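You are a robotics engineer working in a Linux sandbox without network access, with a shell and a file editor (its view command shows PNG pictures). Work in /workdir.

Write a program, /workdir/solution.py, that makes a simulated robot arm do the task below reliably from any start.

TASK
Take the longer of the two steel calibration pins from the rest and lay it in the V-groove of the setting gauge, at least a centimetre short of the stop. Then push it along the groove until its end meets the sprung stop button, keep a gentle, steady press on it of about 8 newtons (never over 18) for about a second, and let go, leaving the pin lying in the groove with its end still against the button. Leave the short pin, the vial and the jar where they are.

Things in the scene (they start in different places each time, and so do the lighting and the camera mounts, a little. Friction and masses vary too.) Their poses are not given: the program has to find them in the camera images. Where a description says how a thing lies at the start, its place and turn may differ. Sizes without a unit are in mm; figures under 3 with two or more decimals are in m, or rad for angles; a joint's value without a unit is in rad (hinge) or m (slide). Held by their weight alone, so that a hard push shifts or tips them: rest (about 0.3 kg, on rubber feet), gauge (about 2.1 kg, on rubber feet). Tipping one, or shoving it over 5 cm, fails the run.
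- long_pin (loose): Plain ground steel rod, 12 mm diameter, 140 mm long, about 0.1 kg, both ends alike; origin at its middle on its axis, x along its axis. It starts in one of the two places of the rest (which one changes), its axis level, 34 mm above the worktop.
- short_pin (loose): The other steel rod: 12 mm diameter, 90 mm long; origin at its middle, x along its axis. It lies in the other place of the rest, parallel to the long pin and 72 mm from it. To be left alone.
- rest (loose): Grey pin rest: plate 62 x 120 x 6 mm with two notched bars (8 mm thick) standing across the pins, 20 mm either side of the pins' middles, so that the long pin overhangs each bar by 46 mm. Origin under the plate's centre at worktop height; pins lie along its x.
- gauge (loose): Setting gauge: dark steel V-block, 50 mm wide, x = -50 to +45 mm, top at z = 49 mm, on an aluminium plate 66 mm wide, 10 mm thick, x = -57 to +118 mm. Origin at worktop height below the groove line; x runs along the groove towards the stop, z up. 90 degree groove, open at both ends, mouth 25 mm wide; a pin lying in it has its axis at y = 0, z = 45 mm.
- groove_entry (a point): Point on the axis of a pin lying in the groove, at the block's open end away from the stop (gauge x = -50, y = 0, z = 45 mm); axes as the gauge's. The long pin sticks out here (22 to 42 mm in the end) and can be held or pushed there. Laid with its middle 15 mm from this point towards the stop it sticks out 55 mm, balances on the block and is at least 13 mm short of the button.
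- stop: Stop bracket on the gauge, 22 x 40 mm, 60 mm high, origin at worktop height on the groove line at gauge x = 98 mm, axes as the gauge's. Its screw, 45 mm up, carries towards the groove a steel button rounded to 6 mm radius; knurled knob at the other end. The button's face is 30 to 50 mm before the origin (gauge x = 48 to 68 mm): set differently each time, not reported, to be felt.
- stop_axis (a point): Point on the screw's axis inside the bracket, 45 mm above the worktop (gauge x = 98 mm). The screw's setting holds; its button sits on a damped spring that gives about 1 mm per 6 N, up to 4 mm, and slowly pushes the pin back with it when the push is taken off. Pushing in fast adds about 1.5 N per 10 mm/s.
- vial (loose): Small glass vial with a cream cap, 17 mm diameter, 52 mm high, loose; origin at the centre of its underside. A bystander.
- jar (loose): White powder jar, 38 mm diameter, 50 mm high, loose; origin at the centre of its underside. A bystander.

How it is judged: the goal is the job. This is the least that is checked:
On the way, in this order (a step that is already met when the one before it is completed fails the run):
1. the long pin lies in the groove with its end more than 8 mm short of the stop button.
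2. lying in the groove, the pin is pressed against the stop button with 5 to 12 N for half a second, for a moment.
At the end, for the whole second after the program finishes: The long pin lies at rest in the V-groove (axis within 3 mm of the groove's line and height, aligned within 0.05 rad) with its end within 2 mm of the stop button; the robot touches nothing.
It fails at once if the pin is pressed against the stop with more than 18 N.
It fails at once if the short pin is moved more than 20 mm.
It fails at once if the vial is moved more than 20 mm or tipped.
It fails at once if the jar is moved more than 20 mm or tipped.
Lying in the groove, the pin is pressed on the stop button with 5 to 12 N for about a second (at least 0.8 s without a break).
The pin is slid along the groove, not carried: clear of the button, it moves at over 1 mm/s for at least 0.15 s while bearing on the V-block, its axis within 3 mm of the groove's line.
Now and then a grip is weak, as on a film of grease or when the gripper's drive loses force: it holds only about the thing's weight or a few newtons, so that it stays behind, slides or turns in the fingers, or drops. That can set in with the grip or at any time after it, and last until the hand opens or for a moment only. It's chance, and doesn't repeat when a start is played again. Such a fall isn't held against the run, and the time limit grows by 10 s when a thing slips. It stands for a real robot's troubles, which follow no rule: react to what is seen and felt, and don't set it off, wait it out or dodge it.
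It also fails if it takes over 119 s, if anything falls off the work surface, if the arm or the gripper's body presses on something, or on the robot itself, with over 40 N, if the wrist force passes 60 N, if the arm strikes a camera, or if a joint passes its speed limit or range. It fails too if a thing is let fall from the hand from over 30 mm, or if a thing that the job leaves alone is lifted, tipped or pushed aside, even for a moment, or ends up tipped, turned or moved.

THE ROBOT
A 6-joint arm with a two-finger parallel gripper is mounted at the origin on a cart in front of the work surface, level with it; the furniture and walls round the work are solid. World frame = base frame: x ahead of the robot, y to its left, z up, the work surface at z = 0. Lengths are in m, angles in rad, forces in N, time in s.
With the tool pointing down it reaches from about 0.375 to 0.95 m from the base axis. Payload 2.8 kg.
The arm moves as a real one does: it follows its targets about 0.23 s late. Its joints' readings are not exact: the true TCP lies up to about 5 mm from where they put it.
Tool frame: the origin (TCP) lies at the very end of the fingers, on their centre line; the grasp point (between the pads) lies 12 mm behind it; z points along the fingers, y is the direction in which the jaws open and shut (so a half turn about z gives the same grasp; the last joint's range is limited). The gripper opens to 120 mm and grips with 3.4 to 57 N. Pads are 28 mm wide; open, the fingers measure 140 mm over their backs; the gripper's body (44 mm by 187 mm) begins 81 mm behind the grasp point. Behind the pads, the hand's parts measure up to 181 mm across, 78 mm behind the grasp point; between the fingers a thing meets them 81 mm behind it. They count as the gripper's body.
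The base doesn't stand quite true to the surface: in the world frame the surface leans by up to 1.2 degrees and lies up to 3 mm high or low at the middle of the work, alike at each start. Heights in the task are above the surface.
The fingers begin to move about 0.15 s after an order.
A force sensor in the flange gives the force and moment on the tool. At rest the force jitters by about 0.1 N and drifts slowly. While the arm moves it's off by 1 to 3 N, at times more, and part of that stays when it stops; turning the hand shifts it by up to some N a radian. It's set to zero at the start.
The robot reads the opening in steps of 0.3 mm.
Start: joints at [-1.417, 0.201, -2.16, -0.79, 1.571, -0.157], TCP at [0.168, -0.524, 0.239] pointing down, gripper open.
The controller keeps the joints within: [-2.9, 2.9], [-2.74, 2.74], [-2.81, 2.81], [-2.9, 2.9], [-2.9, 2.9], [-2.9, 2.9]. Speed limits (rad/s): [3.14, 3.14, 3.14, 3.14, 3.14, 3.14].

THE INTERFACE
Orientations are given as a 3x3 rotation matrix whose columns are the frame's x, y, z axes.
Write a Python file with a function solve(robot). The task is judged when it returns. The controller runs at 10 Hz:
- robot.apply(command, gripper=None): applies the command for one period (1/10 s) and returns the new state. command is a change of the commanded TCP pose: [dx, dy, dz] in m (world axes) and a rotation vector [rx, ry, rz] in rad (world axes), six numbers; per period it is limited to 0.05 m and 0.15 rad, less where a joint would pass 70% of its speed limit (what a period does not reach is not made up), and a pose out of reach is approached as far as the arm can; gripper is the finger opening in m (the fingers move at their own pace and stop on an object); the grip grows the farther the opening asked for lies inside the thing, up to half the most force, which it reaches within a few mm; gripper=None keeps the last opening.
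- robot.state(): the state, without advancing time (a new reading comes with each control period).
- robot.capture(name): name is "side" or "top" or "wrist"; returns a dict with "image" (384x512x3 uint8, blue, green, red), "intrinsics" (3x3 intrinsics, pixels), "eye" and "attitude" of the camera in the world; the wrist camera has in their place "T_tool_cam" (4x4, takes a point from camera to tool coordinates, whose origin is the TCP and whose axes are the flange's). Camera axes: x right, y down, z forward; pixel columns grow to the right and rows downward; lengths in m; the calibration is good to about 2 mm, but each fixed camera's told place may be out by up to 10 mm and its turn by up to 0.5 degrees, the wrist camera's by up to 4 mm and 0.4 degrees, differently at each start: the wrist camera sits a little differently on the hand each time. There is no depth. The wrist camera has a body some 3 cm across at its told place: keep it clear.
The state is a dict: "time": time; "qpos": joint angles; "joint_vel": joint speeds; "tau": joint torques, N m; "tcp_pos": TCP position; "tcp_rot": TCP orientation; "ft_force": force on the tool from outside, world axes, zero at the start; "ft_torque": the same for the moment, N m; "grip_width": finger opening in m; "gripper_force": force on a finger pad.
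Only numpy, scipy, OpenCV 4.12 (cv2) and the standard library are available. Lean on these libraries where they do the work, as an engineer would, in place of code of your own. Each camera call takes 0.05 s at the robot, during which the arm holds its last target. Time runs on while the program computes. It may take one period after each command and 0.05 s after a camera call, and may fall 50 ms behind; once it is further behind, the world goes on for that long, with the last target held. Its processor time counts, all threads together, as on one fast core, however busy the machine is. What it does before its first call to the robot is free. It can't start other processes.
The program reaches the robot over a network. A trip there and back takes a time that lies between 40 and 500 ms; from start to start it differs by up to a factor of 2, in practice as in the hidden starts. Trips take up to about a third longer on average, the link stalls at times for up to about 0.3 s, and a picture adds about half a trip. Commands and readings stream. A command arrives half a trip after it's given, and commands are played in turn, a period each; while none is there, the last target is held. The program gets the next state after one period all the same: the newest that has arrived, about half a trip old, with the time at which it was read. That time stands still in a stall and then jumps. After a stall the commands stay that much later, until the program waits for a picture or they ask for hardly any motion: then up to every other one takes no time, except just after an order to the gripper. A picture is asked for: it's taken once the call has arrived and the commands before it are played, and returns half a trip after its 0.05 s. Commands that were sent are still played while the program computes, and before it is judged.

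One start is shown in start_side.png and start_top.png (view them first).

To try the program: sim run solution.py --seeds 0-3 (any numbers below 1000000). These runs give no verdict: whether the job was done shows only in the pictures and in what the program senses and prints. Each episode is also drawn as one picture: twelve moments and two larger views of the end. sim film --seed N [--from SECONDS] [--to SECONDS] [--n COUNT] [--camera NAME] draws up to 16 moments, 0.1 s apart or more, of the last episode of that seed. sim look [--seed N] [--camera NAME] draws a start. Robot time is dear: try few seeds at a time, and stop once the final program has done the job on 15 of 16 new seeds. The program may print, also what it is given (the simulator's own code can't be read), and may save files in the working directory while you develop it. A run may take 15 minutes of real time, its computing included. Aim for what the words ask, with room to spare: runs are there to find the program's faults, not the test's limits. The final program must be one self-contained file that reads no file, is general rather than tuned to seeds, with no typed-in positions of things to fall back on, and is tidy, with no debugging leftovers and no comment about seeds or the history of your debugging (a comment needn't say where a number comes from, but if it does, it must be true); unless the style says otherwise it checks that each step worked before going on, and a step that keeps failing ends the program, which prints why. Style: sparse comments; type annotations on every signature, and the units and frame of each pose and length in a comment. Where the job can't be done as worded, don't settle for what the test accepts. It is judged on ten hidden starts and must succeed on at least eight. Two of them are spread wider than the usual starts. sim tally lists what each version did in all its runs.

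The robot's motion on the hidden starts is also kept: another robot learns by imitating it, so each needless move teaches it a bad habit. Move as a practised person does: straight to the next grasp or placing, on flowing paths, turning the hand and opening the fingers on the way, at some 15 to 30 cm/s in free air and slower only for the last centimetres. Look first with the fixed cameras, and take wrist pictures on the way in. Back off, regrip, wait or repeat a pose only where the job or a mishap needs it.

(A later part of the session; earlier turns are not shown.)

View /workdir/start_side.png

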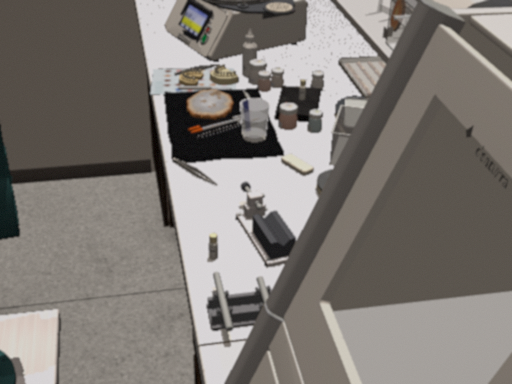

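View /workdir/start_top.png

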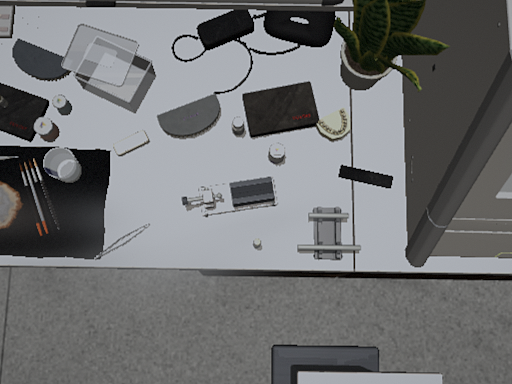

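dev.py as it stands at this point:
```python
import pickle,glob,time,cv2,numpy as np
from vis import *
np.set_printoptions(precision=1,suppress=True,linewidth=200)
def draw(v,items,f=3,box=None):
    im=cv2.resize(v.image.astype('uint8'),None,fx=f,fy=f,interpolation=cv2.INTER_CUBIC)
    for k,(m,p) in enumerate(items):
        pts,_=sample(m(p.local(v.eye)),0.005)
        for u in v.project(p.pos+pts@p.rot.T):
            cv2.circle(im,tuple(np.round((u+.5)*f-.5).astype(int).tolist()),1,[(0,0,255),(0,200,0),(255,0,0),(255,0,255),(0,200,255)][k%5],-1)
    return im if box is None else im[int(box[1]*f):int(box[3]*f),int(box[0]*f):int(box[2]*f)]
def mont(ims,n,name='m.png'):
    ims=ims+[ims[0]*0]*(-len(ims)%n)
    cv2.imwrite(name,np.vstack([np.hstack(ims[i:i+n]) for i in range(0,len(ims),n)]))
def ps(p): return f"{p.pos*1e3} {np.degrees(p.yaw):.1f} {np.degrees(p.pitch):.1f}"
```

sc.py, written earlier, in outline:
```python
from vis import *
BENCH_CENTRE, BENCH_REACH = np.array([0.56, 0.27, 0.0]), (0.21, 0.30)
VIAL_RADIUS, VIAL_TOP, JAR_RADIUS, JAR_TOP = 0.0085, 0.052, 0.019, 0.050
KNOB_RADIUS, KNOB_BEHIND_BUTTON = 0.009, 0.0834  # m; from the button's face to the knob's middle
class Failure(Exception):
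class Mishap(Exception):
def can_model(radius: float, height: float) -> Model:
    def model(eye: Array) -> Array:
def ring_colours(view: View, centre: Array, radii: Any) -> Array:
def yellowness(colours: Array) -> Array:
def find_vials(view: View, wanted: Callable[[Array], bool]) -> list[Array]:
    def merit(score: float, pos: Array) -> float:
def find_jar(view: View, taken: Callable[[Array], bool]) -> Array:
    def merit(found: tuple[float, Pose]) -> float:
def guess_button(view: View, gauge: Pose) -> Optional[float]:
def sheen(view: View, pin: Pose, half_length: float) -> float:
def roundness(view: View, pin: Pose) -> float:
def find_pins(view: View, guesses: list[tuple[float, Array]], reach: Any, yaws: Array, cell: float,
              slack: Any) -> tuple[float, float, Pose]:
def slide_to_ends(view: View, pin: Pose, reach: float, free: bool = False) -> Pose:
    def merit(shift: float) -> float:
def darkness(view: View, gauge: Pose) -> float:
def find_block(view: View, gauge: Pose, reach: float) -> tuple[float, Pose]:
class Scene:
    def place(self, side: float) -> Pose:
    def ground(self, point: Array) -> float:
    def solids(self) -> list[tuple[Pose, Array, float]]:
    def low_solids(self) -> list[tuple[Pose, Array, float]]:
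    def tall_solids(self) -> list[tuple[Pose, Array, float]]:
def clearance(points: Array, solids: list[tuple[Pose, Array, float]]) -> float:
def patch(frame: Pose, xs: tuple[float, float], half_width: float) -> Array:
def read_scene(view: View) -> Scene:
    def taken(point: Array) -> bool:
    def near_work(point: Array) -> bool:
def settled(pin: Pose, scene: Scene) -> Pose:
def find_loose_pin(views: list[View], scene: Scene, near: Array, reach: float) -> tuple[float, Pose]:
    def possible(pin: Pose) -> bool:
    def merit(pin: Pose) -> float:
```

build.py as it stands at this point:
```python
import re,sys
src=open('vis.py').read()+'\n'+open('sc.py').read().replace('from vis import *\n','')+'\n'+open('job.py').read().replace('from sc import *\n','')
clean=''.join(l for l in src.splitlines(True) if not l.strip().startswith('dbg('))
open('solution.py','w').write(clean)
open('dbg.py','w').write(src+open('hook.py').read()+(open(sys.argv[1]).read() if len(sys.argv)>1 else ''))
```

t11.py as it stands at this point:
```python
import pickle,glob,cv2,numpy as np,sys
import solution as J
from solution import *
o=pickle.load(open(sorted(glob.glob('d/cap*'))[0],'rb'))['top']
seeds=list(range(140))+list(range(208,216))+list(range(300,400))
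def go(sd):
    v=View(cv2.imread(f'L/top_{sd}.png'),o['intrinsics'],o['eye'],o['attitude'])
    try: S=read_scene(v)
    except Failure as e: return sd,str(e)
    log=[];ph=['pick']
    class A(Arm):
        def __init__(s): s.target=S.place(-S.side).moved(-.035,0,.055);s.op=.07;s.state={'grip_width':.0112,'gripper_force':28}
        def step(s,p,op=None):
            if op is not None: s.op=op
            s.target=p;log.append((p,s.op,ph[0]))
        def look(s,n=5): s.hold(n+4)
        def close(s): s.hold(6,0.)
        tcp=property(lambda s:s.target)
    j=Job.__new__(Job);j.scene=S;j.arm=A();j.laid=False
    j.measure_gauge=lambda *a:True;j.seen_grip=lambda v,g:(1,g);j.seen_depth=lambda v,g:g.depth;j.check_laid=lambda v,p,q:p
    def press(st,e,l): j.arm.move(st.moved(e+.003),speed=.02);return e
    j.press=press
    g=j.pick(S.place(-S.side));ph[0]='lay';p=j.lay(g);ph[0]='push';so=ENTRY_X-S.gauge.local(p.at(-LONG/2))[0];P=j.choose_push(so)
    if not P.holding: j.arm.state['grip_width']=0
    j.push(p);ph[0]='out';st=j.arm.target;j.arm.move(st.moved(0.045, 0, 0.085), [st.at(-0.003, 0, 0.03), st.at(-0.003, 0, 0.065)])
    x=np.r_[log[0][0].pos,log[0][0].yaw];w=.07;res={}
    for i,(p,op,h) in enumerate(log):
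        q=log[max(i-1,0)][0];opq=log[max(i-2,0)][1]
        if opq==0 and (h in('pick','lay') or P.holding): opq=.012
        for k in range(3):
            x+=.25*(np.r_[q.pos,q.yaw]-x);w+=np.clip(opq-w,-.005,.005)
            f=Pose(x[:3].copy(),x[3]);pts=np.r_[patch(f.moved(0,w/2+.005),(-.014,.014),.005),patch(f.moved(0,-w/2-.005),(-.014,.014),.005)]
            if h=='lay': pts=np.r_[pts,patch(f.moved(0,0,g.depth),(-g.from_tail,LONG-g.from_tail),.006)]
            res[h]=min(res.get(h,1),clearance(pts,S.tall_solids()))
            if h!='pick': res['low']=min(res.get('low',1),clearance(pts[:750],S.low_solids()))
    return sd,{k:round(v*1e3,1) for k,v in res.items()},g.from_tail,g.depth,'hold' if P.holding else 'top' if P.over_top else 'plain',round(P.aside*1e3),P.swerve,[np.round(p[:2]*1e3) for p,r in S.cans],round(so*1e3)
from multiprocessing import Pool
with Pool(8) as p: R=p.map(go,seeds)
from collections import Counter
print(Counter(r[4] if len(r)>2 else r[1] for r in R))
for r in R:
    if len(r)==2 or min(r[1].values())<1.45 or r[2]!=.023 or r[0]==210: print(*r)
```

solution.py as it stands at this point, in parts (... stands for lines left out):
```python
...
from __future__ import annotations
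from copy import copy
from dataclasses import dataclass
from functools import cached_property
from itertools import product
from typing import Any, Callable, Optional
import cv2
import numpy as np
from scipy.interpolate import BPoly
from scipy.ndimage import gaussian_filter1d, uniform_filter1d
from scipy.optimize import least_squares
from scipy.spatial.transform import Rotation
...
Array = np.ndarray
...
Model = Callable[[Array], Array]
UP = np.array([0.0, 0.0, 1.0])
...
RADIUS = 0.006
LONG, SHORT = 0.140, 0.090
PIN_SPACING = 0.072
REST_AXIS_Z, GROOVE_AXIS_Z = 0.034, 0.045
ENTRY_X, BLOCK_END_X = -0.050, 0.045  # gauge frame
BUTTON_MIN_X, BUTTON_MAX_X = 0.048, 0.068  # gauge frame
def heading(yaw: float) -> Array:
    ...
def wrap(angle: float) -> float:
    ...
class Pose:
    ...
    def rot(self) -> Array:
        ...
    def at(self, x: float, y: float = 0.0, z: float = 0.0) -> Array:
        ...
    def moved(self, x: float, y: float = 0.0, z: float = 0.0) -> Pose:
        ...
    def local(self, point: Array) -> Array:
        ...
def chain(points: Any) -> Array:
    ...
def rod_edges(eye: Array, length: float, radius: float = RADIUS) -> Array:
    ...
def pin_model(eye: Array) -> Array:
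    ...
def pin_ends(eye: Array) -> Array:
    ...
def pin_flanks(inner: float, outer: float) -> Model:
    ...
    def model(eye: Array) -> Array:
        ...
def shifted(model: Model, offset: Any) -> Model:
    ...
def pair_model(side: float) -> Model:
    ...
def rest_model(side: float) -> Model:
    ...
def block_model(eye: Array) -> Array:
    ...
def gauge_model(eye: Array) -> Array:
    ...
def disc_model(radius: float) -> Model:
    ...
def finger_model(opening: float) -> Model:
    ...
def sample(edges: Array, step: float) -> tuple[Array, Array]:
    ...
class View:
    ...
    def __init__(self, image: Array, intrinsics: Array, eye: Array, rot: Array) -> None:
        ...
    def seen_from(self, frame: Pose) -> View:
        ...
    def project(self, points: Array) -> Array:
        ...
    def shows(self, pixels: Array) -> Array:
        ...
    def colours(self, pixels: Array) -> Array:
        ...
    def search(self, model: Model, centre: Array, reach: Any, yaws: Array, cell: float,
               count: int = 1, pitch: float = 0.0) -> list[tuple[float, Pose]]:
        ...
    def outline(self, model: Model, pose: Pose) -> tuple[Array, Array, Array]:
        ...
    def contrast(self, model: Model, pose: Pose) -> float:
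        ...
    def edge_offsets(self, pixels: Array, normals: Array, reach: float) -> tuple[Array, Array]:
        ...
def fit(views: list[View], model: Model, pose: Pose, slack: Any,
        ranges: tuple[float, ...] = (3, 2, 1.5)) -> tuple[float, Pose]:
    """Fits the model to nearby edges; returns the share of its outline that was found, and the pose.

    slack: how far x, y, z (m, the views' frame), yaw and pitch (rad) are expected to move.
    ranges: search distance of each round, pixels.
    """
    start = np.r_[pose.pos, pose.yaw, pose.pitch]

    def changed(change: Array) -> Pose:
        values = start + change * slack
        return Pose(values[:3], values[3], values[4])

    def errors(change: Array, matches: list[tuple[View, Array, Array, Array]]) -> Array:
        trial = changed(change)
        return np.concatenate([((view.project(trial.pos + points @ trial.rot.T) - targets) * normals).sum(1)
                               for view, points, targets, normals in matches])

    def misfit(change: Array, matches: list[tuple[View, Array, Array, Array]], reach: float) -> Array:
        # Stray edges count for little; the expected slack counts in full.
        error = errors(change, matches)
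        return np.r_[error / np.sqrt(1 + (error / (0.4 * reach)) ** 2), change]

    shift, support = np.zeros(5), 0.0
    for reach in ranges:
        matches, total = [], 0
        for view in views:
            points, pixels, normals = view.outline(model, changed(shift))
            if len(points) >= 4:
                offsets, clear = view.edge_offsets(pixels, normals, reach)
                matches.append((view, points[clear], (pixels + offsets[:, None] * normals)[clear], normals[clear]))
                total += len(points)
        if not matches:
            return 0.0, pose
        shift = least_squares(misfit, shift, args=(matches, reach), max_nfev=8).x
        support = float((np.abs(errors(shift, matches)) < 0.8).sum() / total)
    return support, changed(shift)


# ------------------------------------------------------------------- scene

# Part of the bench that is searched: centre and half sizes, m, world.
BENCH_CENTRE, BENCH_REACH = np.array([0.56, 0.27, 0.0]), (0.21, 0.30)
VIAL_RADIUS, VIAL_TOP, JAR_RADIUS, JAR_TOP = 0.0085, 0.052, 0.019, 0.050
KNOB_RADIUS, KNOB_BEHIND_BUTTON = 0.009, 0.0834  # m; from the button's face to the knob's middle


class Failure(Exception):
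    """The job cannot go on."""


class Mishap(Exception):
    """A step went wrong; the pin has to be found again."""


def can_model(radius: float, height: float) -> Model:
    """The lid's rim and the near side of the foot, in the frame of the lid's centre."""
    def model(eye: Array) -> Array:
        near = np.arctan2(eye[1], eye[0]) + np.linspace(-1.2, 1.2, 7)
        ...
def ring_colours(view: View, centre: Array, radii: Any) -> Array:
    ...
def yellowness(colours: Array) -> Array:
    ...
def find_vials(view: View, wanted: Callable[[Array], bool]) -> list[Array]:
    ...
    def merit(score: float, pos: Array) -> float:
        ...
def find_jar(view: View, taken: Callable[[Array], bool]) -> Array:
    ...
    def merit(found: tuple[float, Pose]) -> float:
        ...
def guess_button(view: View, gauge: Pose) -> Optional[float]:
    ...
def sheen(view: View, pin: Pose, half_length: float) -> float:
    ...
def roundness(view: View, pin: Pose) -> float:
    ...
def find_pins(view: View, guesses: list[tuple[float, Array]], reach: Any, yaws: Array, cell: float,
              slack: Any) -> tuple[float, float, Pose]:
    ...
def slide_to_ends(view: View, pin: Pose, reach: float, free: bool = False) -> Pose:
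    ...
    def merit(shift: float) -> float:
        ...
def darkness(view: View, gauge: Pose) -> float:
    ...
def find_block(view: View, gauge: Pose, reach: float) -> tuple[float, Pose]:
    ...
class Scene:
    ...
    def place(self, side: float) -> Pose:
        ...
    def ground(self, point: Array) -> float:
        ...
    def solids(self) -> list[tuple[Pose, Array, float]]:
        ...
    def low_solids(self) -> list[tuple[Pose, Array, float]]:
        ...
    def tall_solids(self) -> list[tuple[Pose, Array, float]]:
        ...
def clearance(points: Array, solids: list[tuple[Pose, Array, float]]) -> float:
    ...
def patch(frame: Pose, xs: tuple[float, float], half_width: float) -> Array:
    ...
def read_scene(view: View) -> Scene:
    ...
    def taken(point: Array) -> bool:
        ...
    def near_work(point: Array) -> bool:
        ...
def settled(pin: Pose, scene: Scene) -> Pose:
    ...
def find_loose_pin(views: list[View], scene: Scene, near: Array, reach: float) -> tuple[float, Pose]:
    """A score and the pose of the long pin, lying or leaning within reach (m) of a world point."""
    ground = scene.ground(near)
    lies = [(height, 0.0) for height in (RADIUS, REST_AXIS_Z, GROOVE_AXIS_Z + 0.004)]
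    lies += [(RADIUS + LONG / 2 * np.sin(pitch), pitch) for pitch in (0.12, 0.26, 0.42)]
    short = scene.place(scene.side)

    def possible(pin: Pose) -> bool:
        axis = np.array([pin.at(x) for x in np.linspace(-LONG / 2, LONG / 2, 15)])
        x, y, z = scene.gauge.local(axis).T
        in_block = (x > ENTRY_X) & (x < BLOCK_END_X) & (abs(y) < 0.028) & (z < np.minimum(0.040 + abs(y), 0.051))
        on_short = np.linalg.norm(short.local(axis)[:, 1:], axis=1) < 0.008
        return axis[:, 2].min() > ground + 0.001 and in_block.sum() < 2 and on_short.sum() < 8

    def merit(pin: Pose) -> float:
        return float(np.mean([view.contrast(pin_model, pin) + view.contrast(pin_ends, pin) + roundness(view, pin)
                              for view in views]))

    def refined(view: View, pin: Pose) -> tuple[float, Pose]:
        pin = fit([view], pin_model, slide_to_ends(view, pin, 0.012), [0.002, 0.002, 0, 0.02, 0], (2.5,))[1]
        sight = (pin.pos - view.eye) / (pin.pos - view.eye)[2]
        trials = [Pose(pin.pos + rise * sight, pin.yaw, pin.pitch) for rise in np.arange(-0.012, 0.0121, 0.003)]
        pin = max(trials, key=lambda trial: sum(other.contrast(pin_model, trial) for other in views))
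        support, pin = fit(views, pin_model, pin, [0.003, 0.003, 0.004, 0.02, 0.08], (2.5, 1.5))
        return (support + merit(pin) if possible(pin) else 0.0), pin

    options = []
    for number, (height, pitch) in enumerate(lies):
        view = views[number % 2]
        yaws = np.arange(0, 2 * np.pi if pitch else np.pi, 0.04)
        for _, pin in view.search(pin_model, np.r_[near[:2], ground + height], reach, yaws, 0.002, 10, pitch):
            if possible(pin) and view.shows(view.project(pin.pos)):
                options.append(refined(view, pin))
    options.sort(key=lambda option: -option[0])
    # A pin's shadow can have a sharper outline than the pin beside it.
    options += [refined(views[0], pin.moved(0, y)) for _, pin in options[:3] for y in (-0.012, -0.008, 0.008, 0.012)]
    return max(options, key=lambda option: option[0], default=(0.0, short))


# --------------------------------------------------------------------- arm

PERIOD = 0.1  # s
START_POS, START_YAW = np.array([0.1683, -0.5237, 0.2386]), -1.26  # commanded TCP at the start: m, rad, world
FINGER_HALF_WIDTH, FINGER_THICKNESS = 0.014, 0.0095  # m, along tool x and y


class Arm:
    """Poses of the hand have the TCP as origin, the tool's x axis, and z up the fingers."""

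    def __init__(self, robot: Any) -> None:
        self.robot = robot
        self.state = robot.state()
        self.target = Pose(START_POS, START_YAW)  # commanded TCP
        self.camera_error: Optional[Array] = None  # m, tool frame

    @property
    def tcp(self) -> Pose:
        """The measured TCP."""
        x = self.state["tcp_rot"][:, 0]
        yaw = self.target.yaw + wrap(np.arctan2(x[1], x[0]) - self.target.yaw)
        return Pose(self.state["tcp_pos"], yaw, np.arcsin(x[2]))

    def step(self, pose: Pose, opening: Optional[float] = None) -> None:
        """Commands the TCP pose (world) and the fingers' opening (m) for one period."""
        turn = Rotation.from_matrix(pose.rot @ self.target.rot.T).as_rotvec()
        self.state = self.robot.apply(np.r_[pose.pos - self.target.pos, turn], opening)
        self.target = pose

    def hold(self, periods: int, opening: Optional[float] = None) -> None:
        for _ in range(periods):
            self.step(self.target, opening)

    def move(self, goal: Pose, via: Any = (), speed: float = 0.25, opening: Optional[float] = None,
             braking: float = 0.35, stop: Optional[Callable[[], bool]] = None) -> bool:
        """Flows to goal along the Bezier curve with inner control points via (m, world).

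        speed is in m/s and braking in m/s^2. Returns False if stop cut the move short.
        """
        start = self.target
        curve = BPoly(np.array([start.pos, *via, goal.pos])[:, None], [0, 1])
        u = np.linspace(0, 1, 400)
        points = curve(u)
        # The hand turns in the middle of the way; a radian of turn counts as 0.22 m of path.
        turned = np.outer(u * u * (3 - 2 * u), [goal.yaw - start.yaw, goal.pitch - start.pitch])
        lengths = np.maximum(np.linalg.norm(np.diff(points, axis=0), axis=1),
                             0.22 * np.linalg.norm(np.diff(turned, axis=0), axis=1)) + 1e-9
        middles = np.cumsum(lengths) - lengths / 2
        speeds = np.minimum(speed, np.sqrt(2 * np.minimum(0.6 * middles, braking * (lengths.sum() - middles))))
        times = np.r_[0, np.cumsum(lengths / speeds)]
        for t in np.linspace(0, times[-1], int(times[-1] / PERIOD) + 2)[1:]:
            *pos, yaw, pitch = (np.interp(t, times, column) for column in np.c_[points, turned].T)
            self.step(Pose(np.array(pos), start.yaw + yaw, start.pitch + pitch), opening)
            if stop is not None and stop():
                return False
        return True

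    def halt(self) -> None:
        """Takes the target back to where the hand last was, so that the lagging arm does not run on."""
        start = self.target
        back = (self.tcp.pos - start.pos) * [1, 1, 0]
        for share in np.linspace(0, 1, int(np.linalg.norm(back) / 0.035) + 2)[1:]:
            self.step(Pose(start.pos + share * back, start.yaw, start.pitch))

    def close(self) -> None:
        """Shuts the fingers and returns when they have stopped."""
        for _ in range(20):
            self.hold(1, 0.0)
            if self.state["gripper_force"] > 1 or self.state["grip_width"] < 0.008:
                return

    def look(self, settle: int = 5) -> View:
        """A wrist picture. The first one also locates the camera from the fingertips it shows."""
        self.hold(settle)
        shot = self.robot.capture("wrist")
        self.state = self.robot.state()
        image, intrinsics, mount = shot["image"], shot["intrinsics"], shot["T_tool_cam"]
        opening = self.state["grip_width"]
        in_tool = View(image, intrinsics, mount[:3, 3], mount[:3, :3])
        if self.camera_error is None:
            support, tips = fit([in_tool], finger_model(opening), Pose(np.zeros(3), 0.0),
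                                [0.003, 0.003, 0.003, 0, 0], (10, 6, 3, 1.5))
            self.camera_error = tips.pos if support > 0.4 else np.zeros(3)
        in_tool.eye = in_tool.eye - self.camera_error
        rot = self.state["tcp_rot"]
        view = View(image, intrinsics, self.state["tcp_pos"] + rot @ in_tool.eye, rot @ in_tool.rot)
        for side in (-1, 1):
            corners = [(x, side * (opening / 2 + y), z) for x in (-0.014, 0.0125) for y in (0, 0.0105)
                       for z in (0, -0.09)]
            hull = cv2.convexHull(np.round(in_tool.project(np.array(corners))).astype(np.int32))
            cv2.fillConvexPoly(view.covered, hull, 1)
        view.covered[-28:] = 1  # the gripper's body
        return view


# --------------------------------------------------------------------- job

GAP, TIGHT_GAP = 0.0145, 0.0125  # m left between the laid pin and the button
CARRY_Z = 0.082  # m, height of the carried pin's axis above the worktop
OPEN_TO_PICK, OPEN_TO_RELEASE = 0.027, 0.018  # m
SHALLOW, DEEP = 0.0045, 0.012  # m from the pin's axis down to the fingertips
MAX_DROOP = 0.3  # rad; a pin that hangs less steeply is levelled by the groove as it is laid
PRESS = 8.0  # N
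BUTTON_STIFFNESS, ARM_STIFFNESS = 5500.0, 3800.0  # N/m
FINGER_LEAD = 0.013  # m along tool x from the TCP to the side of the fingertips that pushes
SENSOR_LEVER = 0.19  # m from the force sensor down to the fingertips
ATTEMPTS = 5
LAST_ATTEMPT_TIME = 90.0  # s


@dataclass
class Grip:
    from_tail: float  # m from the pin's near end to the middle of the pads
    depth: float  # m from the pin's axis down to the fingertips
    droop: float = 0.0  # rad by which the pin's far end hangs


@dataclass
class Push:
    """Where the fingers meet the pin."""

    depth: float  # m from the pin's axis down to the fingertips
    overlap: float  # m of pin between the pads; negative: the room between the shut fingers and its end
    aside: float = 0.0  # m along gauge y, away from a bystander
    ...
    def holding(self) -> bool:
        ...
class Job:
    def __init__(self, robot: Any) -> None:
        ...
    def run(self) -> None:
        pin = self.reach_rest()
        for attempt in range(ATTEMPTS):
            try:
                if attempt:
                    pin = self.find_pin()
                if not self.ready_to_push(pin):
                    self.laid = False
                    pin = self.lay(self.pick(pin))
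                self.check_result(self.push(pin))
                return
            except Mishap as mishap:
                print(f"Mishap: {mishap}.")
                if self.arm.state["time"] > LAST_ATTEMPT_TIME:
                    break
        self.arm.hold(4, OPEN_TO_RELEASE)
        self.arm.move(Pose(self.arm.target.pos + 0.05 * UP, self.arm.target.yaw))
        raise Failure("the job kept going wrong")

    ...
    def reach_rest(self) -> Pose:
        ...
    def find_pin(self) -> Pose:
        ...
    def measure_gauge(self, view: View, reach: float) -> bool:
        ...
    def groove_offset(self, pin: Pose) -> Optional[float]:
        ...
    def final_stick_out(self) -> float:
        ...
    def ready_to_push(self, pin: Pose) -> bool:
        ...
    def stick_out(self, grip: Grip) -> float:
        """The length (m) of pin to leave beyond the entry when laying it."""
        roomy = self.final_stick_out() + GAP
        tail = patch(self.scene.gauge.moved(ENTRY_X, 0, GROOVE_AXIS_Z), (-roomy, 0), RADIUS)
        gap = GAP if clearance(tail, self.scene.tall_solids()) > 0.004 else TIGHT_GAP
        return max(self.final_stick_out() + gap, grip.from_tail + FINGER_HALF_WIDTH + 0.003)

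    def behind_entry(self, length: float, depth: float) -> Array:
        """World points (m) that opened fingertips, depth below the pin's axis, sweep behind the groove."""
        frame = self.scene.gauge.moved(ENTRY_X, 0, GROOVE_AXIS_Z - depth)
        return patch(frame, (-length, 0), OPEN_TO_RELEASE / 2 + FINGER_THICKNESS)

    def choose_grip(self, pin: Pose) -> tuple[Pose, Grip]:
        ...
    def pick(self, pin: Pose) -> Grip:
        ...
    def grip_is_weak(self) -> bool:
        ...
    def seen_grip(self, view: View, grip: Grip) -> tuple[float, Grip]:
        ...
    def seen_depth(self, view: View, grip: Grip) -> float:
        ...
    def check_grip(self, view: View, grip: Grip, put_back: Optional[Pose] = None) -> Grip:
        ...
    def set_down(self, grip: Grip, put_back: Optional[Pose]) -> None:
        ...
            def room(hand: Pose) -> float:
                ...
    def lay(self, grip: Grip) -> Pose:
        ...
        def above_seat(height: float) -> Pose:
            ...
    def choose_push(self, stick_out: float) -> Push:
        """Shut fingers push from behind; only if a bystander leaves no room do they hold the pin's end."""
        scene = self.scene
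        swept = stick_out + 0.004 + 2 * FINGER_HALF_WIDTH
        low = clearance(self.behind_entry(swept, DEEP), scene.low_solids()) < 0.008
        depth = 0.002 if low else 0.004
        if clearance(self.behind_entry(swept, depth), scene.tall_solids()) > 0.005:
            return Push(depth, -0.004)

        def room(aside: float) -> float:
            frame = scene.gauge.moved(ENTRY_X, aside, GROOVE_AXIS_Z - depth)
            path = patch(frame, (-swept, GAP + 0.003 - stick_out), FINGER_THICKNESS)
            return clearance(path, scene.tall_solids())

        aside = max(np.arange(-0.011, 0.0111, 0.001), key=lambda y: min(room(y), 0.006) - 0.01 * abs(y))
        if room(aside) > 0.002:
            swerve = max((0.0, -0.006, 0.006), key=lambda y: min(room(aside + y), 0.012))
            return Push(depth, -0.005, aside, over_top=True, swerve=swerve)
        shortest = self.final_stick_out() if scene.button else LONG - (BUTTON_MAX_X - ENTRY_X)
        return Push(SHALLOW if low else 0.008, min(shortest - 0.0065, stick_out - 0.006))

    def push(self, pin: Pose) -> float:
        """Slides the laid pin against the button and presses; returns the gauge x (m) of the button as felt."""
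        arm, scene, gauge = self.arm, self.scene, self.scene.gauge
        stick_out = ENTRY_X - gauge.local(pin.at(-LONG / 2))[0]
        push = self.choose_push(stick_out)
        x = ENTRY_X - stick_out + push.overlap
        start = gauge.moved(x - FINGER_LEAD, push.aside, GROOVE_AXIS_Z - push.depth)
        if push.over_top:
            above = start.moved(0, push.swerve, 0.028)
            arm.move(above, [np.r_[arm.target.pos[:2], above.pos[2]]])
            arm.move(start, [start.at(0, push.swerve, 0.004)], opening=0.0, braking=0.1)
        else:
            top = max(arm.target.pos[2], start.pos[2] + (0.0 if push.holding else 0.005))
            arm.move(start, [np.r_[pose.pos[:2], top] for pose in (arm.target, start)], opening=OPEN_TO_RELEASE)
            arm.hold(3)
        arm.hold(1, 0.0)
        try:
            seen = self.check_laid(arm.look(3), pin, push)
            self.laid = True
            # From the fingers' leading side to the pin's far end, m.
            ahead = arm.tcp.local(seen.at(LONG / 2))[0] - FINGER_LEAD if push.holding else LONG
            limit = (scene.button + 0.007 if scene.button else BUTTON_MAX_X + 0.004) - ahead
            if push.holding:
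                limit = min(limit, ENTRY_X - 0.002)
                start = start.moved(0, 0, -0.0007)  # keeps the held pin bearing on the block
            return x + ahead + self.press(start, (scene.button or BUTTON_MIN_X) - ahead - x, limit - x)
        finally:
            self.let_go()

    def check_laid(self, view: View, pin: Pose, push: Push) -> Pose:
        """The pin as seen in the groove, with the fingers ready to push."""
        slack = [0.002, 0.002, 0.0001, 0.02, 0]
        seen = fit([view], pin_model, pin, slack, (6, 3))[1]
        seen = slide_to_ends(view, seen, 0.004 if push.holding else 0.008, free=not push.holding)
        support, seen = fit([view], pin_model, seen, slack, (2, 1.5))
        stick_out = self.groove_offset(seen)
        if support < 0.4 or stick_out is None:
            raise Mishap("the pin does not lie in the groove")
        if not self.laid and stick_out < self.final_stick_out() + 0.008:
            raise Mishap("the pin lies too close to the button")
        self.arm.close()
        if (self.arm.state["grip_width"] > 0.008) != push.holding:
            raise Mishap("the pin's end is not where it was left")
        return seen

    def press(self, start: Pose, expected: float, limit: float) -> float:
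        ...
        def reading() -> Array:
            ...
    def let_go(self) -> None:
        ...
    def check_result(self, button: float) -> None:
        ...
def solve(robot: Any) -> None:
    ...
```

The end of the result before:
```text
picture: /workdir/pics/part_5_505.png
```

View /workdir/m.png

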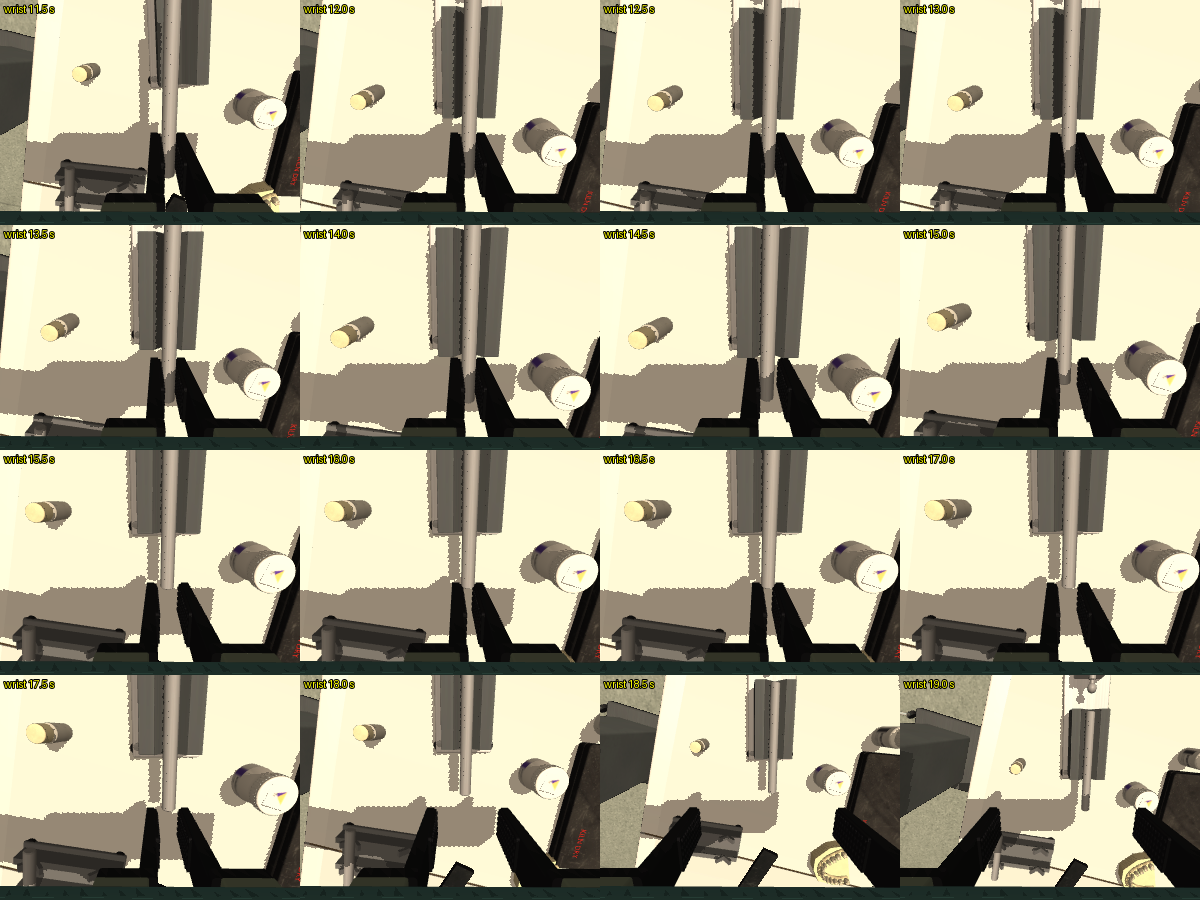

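```bash
cd /workdir && python - <<'E'
from dev import *
from sc import *
for f in sorted(glob.glob('d/run_[6-9]*')):
    LOG,PICS,RAW,shots=pickle.load(open(f,'rb'))
    R=[r for r in RAW if r.startswith('laid')];k=0
    for n,im,pts,(K,e,Rr,cov),P in PICS:
        if n!='laid': continue
        r=R[k];k+=1
        if 'overlap=-' not in r: continue
        st=[s for s in shots if np.array_equal(s[1]['image'],im)][0][2]
        p=Pose(*P[0]);t=p.local(st['tcp_pos'])
        print(f[6:13],'top' if 'True' in r else '   ','gap %.1f y %.1f z %.1f'%((-.07-t[0]-.013)*1e3,t[1]*1e3,t[2]*1e3),r[r.index('['):][:20])
E
```

```text
6457980 top gap 4.9 y 7.1 z -4.0 [-0.1 -0.9 -0.1] 0.0
6459286     gap 3.7 y 0.6 z -2.2 [-0.1 -0.5 -0.1] 0.0
6459485     gap 3.9 y 0.3 z -2.1 [ 0.  -0.1 -0. ] 0.0
6460363 top gap 4.8 y 11.8 z -4.0 [-0.1 -0.6 -0.1] 0.0
6509555     gap 4.3 y -0.8 z -1.6 [ 0.6  0.8 -0. ] 0.0
6512770     gap 4.0 y 0.4 z -2.1 [ 0.1  0.2 -0. ] 0.0
6515425     gap 4.1 y 0.7 z -4.0 [ 0.2 -0.1 -0.1] 0.0
6542244     gap 4.0 y 0.3 z -1.3 [ 0.3 -0.1 -0. ] 0.0
6542563     gap 4.4 y -0.3 z -3.7 [0.5 0.1 0. ] 0.0446
6545117 top gap 5.4 y -1.7 z -4.0 [ 0.4 -0.1 -0. ] 0.0
6546558     gap 3.7 y -0.8 z -1.3 [-0.1  0.1 -0. ] 0.0
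6685270 top gap 5.6 y -7.4 z -4.0 [ 0.6 -0.1 -0. ] 0.0
6728814     gap 3.9 y 0.5 z -4.0 [-0.1 -0.2 -0. ] 0.0
7157267     gap 4.7 y -0.6 z -1.1 [ 0.9 -0.  -0.1] 0.0
7207695     gap 4.0 y 0.6 z -4.0 [ 0.1 -0.3 -0. ] 0.0
7659459     gap 3.0 y -0.3 z -1.3 [-0.8 -0.2  0. ] 0.0
7762111     gap 5.0 y -1.7 z -3.8 [ 1.1 -0.4 -0. ] 0.0
7762111     gap 5.5 y -0.2 z -2.8 [ 1.7 -0.8 -0.1] 0.0
7809133     gap 3.0 y 0.0 z -3.7 [-0.8 -0.4 -0. ] 0.0
7809133     gap 3.6 y -1.0 z -3.2 [-0.5  1.  -0. ] 0.0
7966541     gap 3.5 y 0.1 z -3.3 [-0.3 -0.5 -0. ] 0.0
8036320 top gap 16.1 y 6.7 z -4.0 [11.1 -0.4 -0.1] 0.0
8036320 top gap 5.3 y 6.9 z -7.4 [ 0.4 -0.2 -0.1] 0.0
8174657     gap 4.0 y 0.1 z -2.1 [ 0.1  0.4 -0. ] 0.0
8174695 top gap 4.0 y 1.4 z -4.0 [-1.  -0.7 -0. ] 0.0
8175439     gap 3.1 y 1.0 z -2.0 [-0.9 -0.7 -0.1] 0.0
8176034     gap 3.9 y 0.2 z -2.1 [-0.  -0.2 -0. ] 0.0
8199537 top gap 5.1 y 10.4 z -2.1 [-0.  1.  0.] 0.0536
8199809     gap 3.3 y 0.4 z -3.6 [-0.5 -0.4 -0. ] 0.0
```

```bash
cd /workdir && sim film --seed 505 --from 14.2 --to 15.7 --n 16 --camera wrist; python - <<'E'
import cv2,numpy as np
im=cv2.imread('pics/part_6_505.png')
t=[cv2.resize(im[r*225:(r+1)*225,c*300+115:c*300+225],None,fx=2.3,fy=2.3,interpolation=cv2.INTER_CUBIC) for r in range(4) for c in range(4)]
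cv2.imwrite('m.png',np.vstack([np.hstack(t[:8]),np.hstack(t[8:])]))
E
```

View /workdir/m.png

```text
picture: /workdir/pics/part_6_505.png
```

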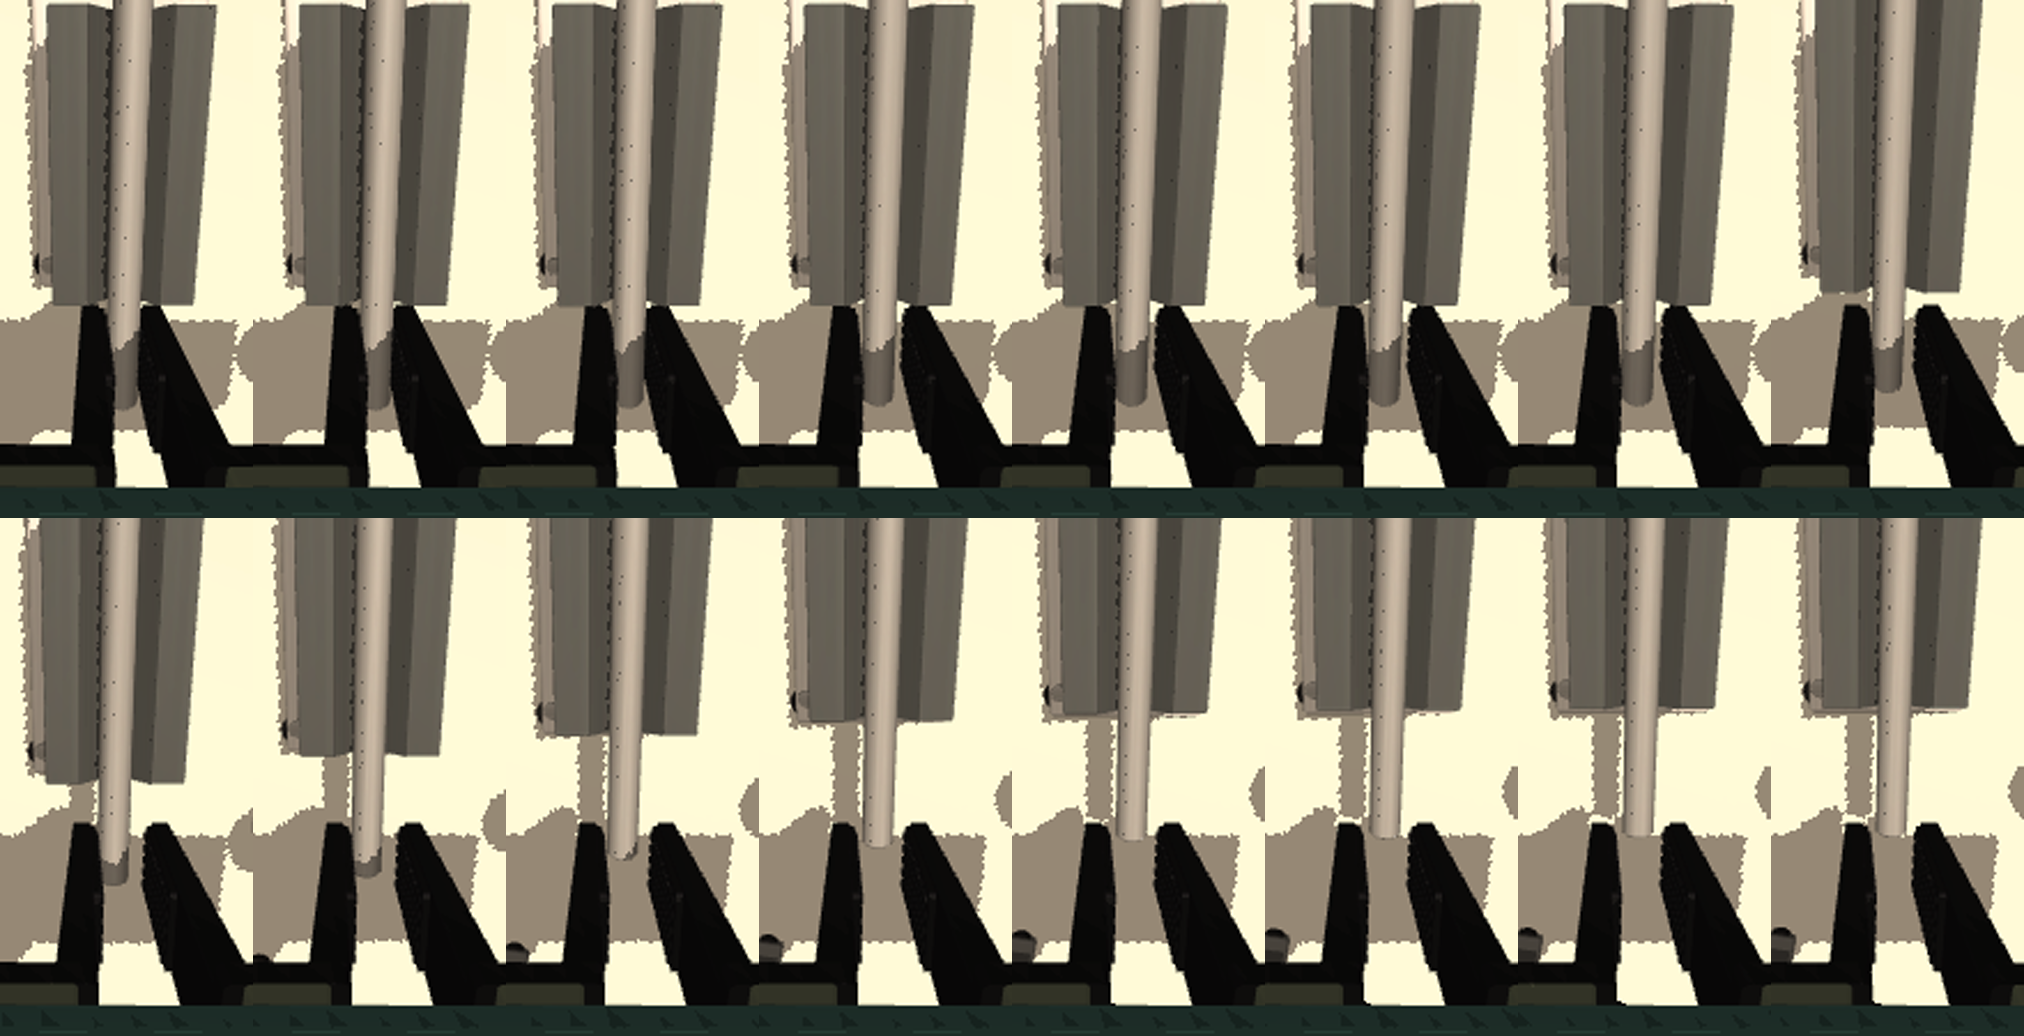

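```bash
cd /workdir && python - <<'E'
s=open('sc.py').read()
s=s.replace('''    """A step went wrong; the pin has to be found again."""
''','''    """A step went wrong; the pin has to be found again unless its pose (m, world) is given."""

    def __init__(self, reason: str, pin: Optional[Pose] = None) -> None:
        super().__init__(reason)
        self.pin = pin
''')
open('sc.py','w').write(s)
s=open('job.py').read()
s=s.replace('''        pin = self.reach_rest()
        for attempt in range(ATTEMPTS):
            try:
                if attempt:
                    pin = self.find_pin()
''','''        pin: Optional[Pose] = self.reach_rest()
        for _ in range(ATTEMPTS):
            try:
                pin = pin or self.find_pin()
''')
s=s.replace('''                print(f"Mishap: {mishap}.")
''','''                print(f"Mishap: {mishap}.")
                pin = mishap.pin
''')
s=s.replace('''raise Mishap("the pin's end is not where it was left")''','''shifted_back = not push.holding and pin.local(seen.pos)[0] < -0.002
            raise Mishap("the pin's end is not where it was left", seen if shifted_back else None)''')
s=s.replace('''    def behind_entry(self, length: float, depth: float) -> Array:''','''    def behind_entry(self, length: float, depth: float, opening: float = OPEN_TO_RELEASE) -> Array:''')
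s=s.replace("return patch(frame, (-length, 0), OPEN_TO_RELEASE / 2 + FINGER_THICKNESS)","return patch(frame, (-length, 0), opening / 2 + FINGER_THICKNESS)")
s=s.replace('''    aside: float = 0.0  # m along gauge y''','''    opening: float = OPEN_TO_RELEASE  # m, while the fingers pass back beside the pin
    aside: float = 0.0  # m along gauge y''')
s=s.replace('''        if clearance(self.behind_entry(swept, depth), scene.tall_solids()) > 0.005:
            return Push(depth, -0.004)
''','''        for opening in (OPEN_TO_PICK, 0.022, OPEN_TO_RELEASE):
            tall = clearance(self.behind_entry(swept, depth, opening), scene.tall_solids())
            beside = clearance(self.behind_entry(stick_out, DEEP, opening), scene.low_solids())
            if tall > 0.005 and (beside > 0.004 or opening == OPEN_TO_RELEASE):
                return Push(depth, -0.004, opening)
''')
s=s.replace("return Push(depth, -0.005, aside, over_top=True, swerve=swerve)","return Push(depth, -0.005, aside=aside, over_top=True, swerve=swerve)")
s=s.replace("for pose in (arm.target, start)], opening=OPEN_TO_RELEASE)","for pose in (arm.target, start)], opening=push.opening)")
open('job.py','w').write(s)
E
python build.py; awk 'length>120{print FILENAME": "FNR}' solution.py; sed -i "s/'plain',round/'plain%.0f'%(P.opening*1e3),round/" t11.py; python t11.py | cut -c1-130; sed -n '/def push(self/,/def press/p' solution.py
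```

```text
Counter({'plain27': 172, 'top': 35, 'plain18': 21, 'hold': 12, 'plain22': 8})
11 {'pick': 85.2, 'lay': -0.9, 'low': 31.8, 'push': -0.6, 'out': 5.4} 0.023 0.012 top 11 0.006 [array([  34., -117.]), array([-105
23 {'pick': 125.2, 'lay': -0.7, 'low': 24.1, 'push': -1.6, 'out': 6.0} 0.023 0.012 top -11 -0.006 [array([  7., -82.]), array([-95
37 {'pick': 86.9, 'lay': -1.8, 'low': 31.8, 'push': -3.1, 'out': 5.6} 0.023 0.012 top 5 0.006 [array([-106.,  -30.]), array([-43.,
87 {'pick': 34.8, 'lay': -4.9, 'low': 25.4, 'push': -0.2, 'out': 12.1} 0.023 0.012 hold 0 0.0 [array([ -72., -211.]), array([-102.
98 {'pick': 125.5, 'lay': -7.7, 'low': 31.8, 'push': -8.4, 'out': 4.5} 0.023 0.012 hold 0 0.0 [array([ -73., -139.]), array([-96.,
100 {'pick': 36.2, 'lay': -0.4, 'low': 8.8, 'push': -8.2, 'out': 6.0} 0.023 0.012 hold 0 0.0 [array([ -92., -214.]), array([-98., 
102 {'pick': 119.7, 'lay': -3.6, 'low': 31.8, 'push': -7.8, 'out': 4.9} 0.023 0.012 hold 0 0.0 [array([ -17., -216.]), array([-97.
210 {'pick': 128.9, 'lay': 24.5, 'low': 31.8, 'push': 6.8, 'out': 9.0} 0.023 0.012 top 0 -0.006 [array([ -48., -127.]), array([-13
302 {'pick': 36.2, 'lay': -4.5, 'low': 8.1, 'push': -5.0, 'out': 6.4} 0.023 0.012 top 6 0.006 [array([-106.,  -29.]), array([-81.,
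394 {'pick': 31.5, 'lay': 6.1, 'low': 28.6, 'push': 1.3, 'out': 16.3} 0.023 0.012 hold 0 0.0 [array([-118.,   -5.]), array([-32., 
    def push(self, pin: Pose) -> float:
        """Slides the laid pin against the button and presses; returns the gauge x (m) of the button as felt."""
        arm, scene, gauge = self.arm, self.scene, self.scene.gauge
        stick_out = ENTRY_X - gauge.local(pin.at(-LONG / 2))[0]
        push = self.choose_push(stick_out)
        x = ENTRY_X - stick_out + push.overlap
        start = gauge.moved(x - FINGER_LEAD, push.aside, GROOVE_AXIS_Z - push.depth)
        if push.over_top:
            above = start.moved(0, push.swerve, 0.028)
            arm.move(above, [np.r_[arm.target.pos[:2], above.pos[2]]])
            arm.move(start, [start.at(0, push.swerve, 0.004)], opening=0.0, braking=0.1)
        else:
            top = max(arm.target.pos[2], start.pos[2] + (0.0 if push.holding else 0.005))
            arm.move(start, [np.r_[pose.pos[:2], top] for pose in (arm.target, start)], opening=push.opening)
            arm.hold(3)
        arm.hold(1, 0.0)
        try:
            seen = self.check_laid(arm.look(3), pin, push)
            self.laid = True
            # From the fingers' leading side to the pin's far end, m.
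            ahead = arm.tcp.local(seen.at(LONG / 2))[0] - FINGER_LEAD if push.holding else LONG
            limit = (scene.button + 0.007 if scene.button else BUTTON_MAX_X + 0.004) - ahead
            if push.holding:
                limit = min(limit, ENTRY_X - 0.002)
                start = start.moved(0, 0, -0.0007)  # keeps the held pin bearing on the block
            return x + ahead + self.press(start, (scene.button or BUTTON_MIN_X) - ahead - x, limit - x)
        finally:
            self.let_go()

    def check_laid(self, view: View, pin: Pose, push: Push) -> Pose:
        """The pin as seen in the groove, with the fingers ready to push."""
        slack = [0.002, 0.002, 0.0001, 0.02, 0]
        seen = fit([view], pin_model, pin, slack, (6, 3))[1]
        seen = slide_to_ends(view, seen, 0.004 if push.holding else 0.008, free=not push.holding)
        support, seen = fit([view], pin_model, seen, slack, (2, 1.5))
        stick_out = self.groove_offset(seen)
        if support < 0.4 or stick_out is None:
            raise Mishap("the pin does not lie in the groove")
        if not self.laid and stick_out < self.final_stick_out() + 0.008:
            raise Mishap("the pin lies too close to the button")
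        self.arm.close()
        if (self.arm.state["grip_width"] > 0.008) != push.holding:
            shifted_back = not push.holding and pin.local(seen.pos)[0] < -0.002
            raise Mishap("the pin's end is not where it was left", seen if shifted_back else None)
        return seen

    def press(self, start: Pose, expected: float, limit: float) -> float:
```

```bash
cd /workdir && md5sum solution.py; for r in 505 600-603 604-607; do sim run solution.py --seeds $r | grep -v "printed\|drawn" | sed 's/  peaks.*limit)://' ; sim tally | tail -1; done
```

```text
080e2f85e704b33bbcd62295a4aeeb1f  solution.py
seed 505: ran (25.39 s, 1.12 s of it while the program computed)
 {'wrist_N': 7.93, 'joint_speed': 0.35}
    Done: the pin lies in the groove against the button.
1 run
version 21, solution.py as it stands: 1 runs, on seeds 505; peak wrist force 8 N, highest fall 0 mm, largest shift of a thing to be left alone 0 mm
seed 600: ran (25.24 s, 1.05 s of it while the program computed)
 {'wrist_N': 7.68, 'joint_speed': 0.35}
    Done: the pin lies in the groove against the button.
seed 601: ran (24.39 s, 1.02 s of it while the program computed)
 {'wrist_N': 8.78, 'joint_speed': 0.31}
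    Done: the pin lies in the groove against the button.
seed 602: ran (25.02 s, 0.98 s of it while the program computed)
 {'wrist_N': 10.03, 'joint_speed': 0.29}
    Done: the pin lies in the groove against the button.
seed 603: ran (24.6 s, 1.0 s of it while the program computed)
 {'wrist_N': 8.37, 'joint_speed': 0.33}
    Done: the pin lies in the groove against the button.
4 run
version 21, solution.py as it stands: 5 runs, on seeds 505,600-603; peak wrist force 10 N, highest fall 1 mm, largest shift of a thing to be left alone 0 mm
seed 604: ran (27.62 s, 1.04 s of it while the program computed)
 {'wrist_N': 10.27, 'joint_speed': 0.39}
    Done: the pin lies in the groove against the button.
seed 605: ran (29.33 s, 1.02 s of it while the program computed)
 {'wrist_N': 8.28, 'joint_speed': 0.36}
    Done: the pin lies in the groove against the button.
seed 606: ran (25.87 s, 1.03 s of it while the program computed)
 {'wrist_N': 8.6, 'joint_speed': 0.35}
    Done: the pin lies in the groove against the button.
seed 607: ran (24.49 s, 0.95 s of it while the program computed)
 {'wrist_N': 9.26, 'joint_speed': 0.32}
    Done: the pin lies in the groove against the button.
4 run
version 21, solution.py as it stands: 9 runs, on seeds 505,600-607; peak wrist force 10 N, highest fall 1 mm, largest shift of a thing to be left alone 0 mm
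```

```bash
cd /workdir && for r in 608-611 612-615; do sim run solution.py --seeds $r | grep -v "printed\|drawn" | sed 's/  peaks.*limit)://' ; sim tally | tail -1; done; python - <<'E'
import cv2,glob,numpy as np
ims=[]
for s in range(600,616):
    im=cv2.imread(sorted(glob.glob(f'pics/film_*_{s}.png'))[-1])
    c=cv2.resize(im[675:975,230:410],None,fx=1.4,fy=1.4,interpolation=cv2.INTER_CUBIC);cv2.putText(c,str(s),(4,18),0,.6,(0,0,255),2);ims.append(c)
cv2.imwrite('m.png',np.vstack([np.hstack(ims[:8]),np.hstack(ims[8:])]))
E
md5sum solution.py; grep -c "dbg\|seed\|open(" solution.py; wc -l solution.py
```

View /workdir/m.png

```text
seed 608: ran (24.95 s, 1.05 s of it while the program computed)
 {'wrist_N': 9.95, 'joint_speed': 0.37}
    Done: the pin lies in the groove against the button.
seed 609: ran (23.62 s, 1.05 s of it while the program computed)
 {'wrist_N': 10.08, 'joint_speed': 0.33}
    Done: the pin lies in the groove against the button.
seed 610: ran (25.42 s, 1.09 s of it while the program computed)
 {'wrist_N': 9.48, 'joint_speed': 0.37}
    Done: the pin lies in the groove against the button.
seed 611: ran (24.0 s, 1.06 s of it while the program computed)
 {'wrist_N': 9.64, 'joint_speed': 0.39}
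    Done: the pin lies in the groove against the button.
4 run
version 21, solution.py as it stands: 13 runs, on seeds 505,600-611; peak wrist force 10 N, highest fall 1 mm, largest shift of a thing to be left alone 0 mm
seed 612: ran (25.5 s, 1.07 s of it while the program computed)
 {'wrist_N': 9.69, 'joint_speed': 0.38}
    Done: the pin lies in the groove against the button.
seed 613: ran (25.96 s, 0.95 s of it while the program computed)
 {'wrist_N': 9.01, 'joint_speed': 0.3}
    Done: the pin lies in the groove against the button.
seed 614: ran (25.87 s, 1.09 s of it while the program computed)
 {'wrist_N': 8.19, 'joint_speed': 0.36}
    Done: the pin lies in the groove against the button.
seed 615: ran (24.42 s, 0.97 s of it while the program computed)
 {'wrist_N': 9.55, 'joint_speed': 0.35}
    Done: the pin lies in the groove against the button.
4 run
version 21, solution.py as it stands: 17 runs, on seeds 505,600-615; peak wrist force 10 N, highest fall 1 mm, largest shift of a thing to be left alone 0 mm
080e2f85e704b33bbcd62295a4aeeb1f  solution.py
0
1157 solution.py
```

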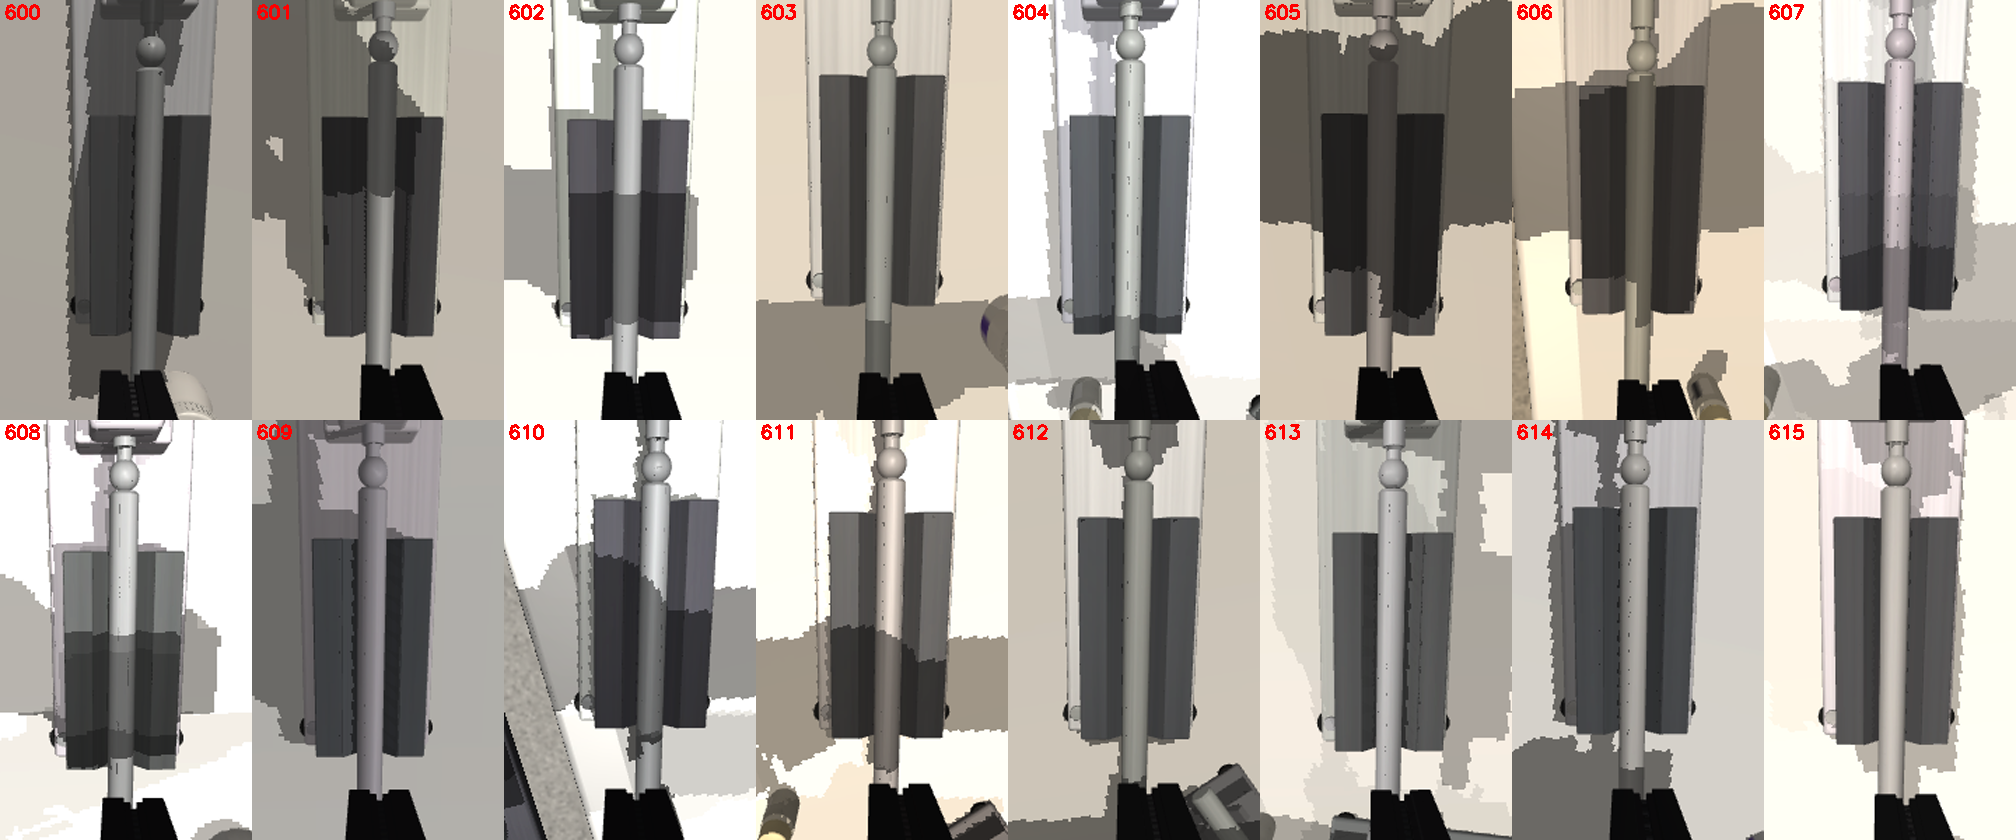

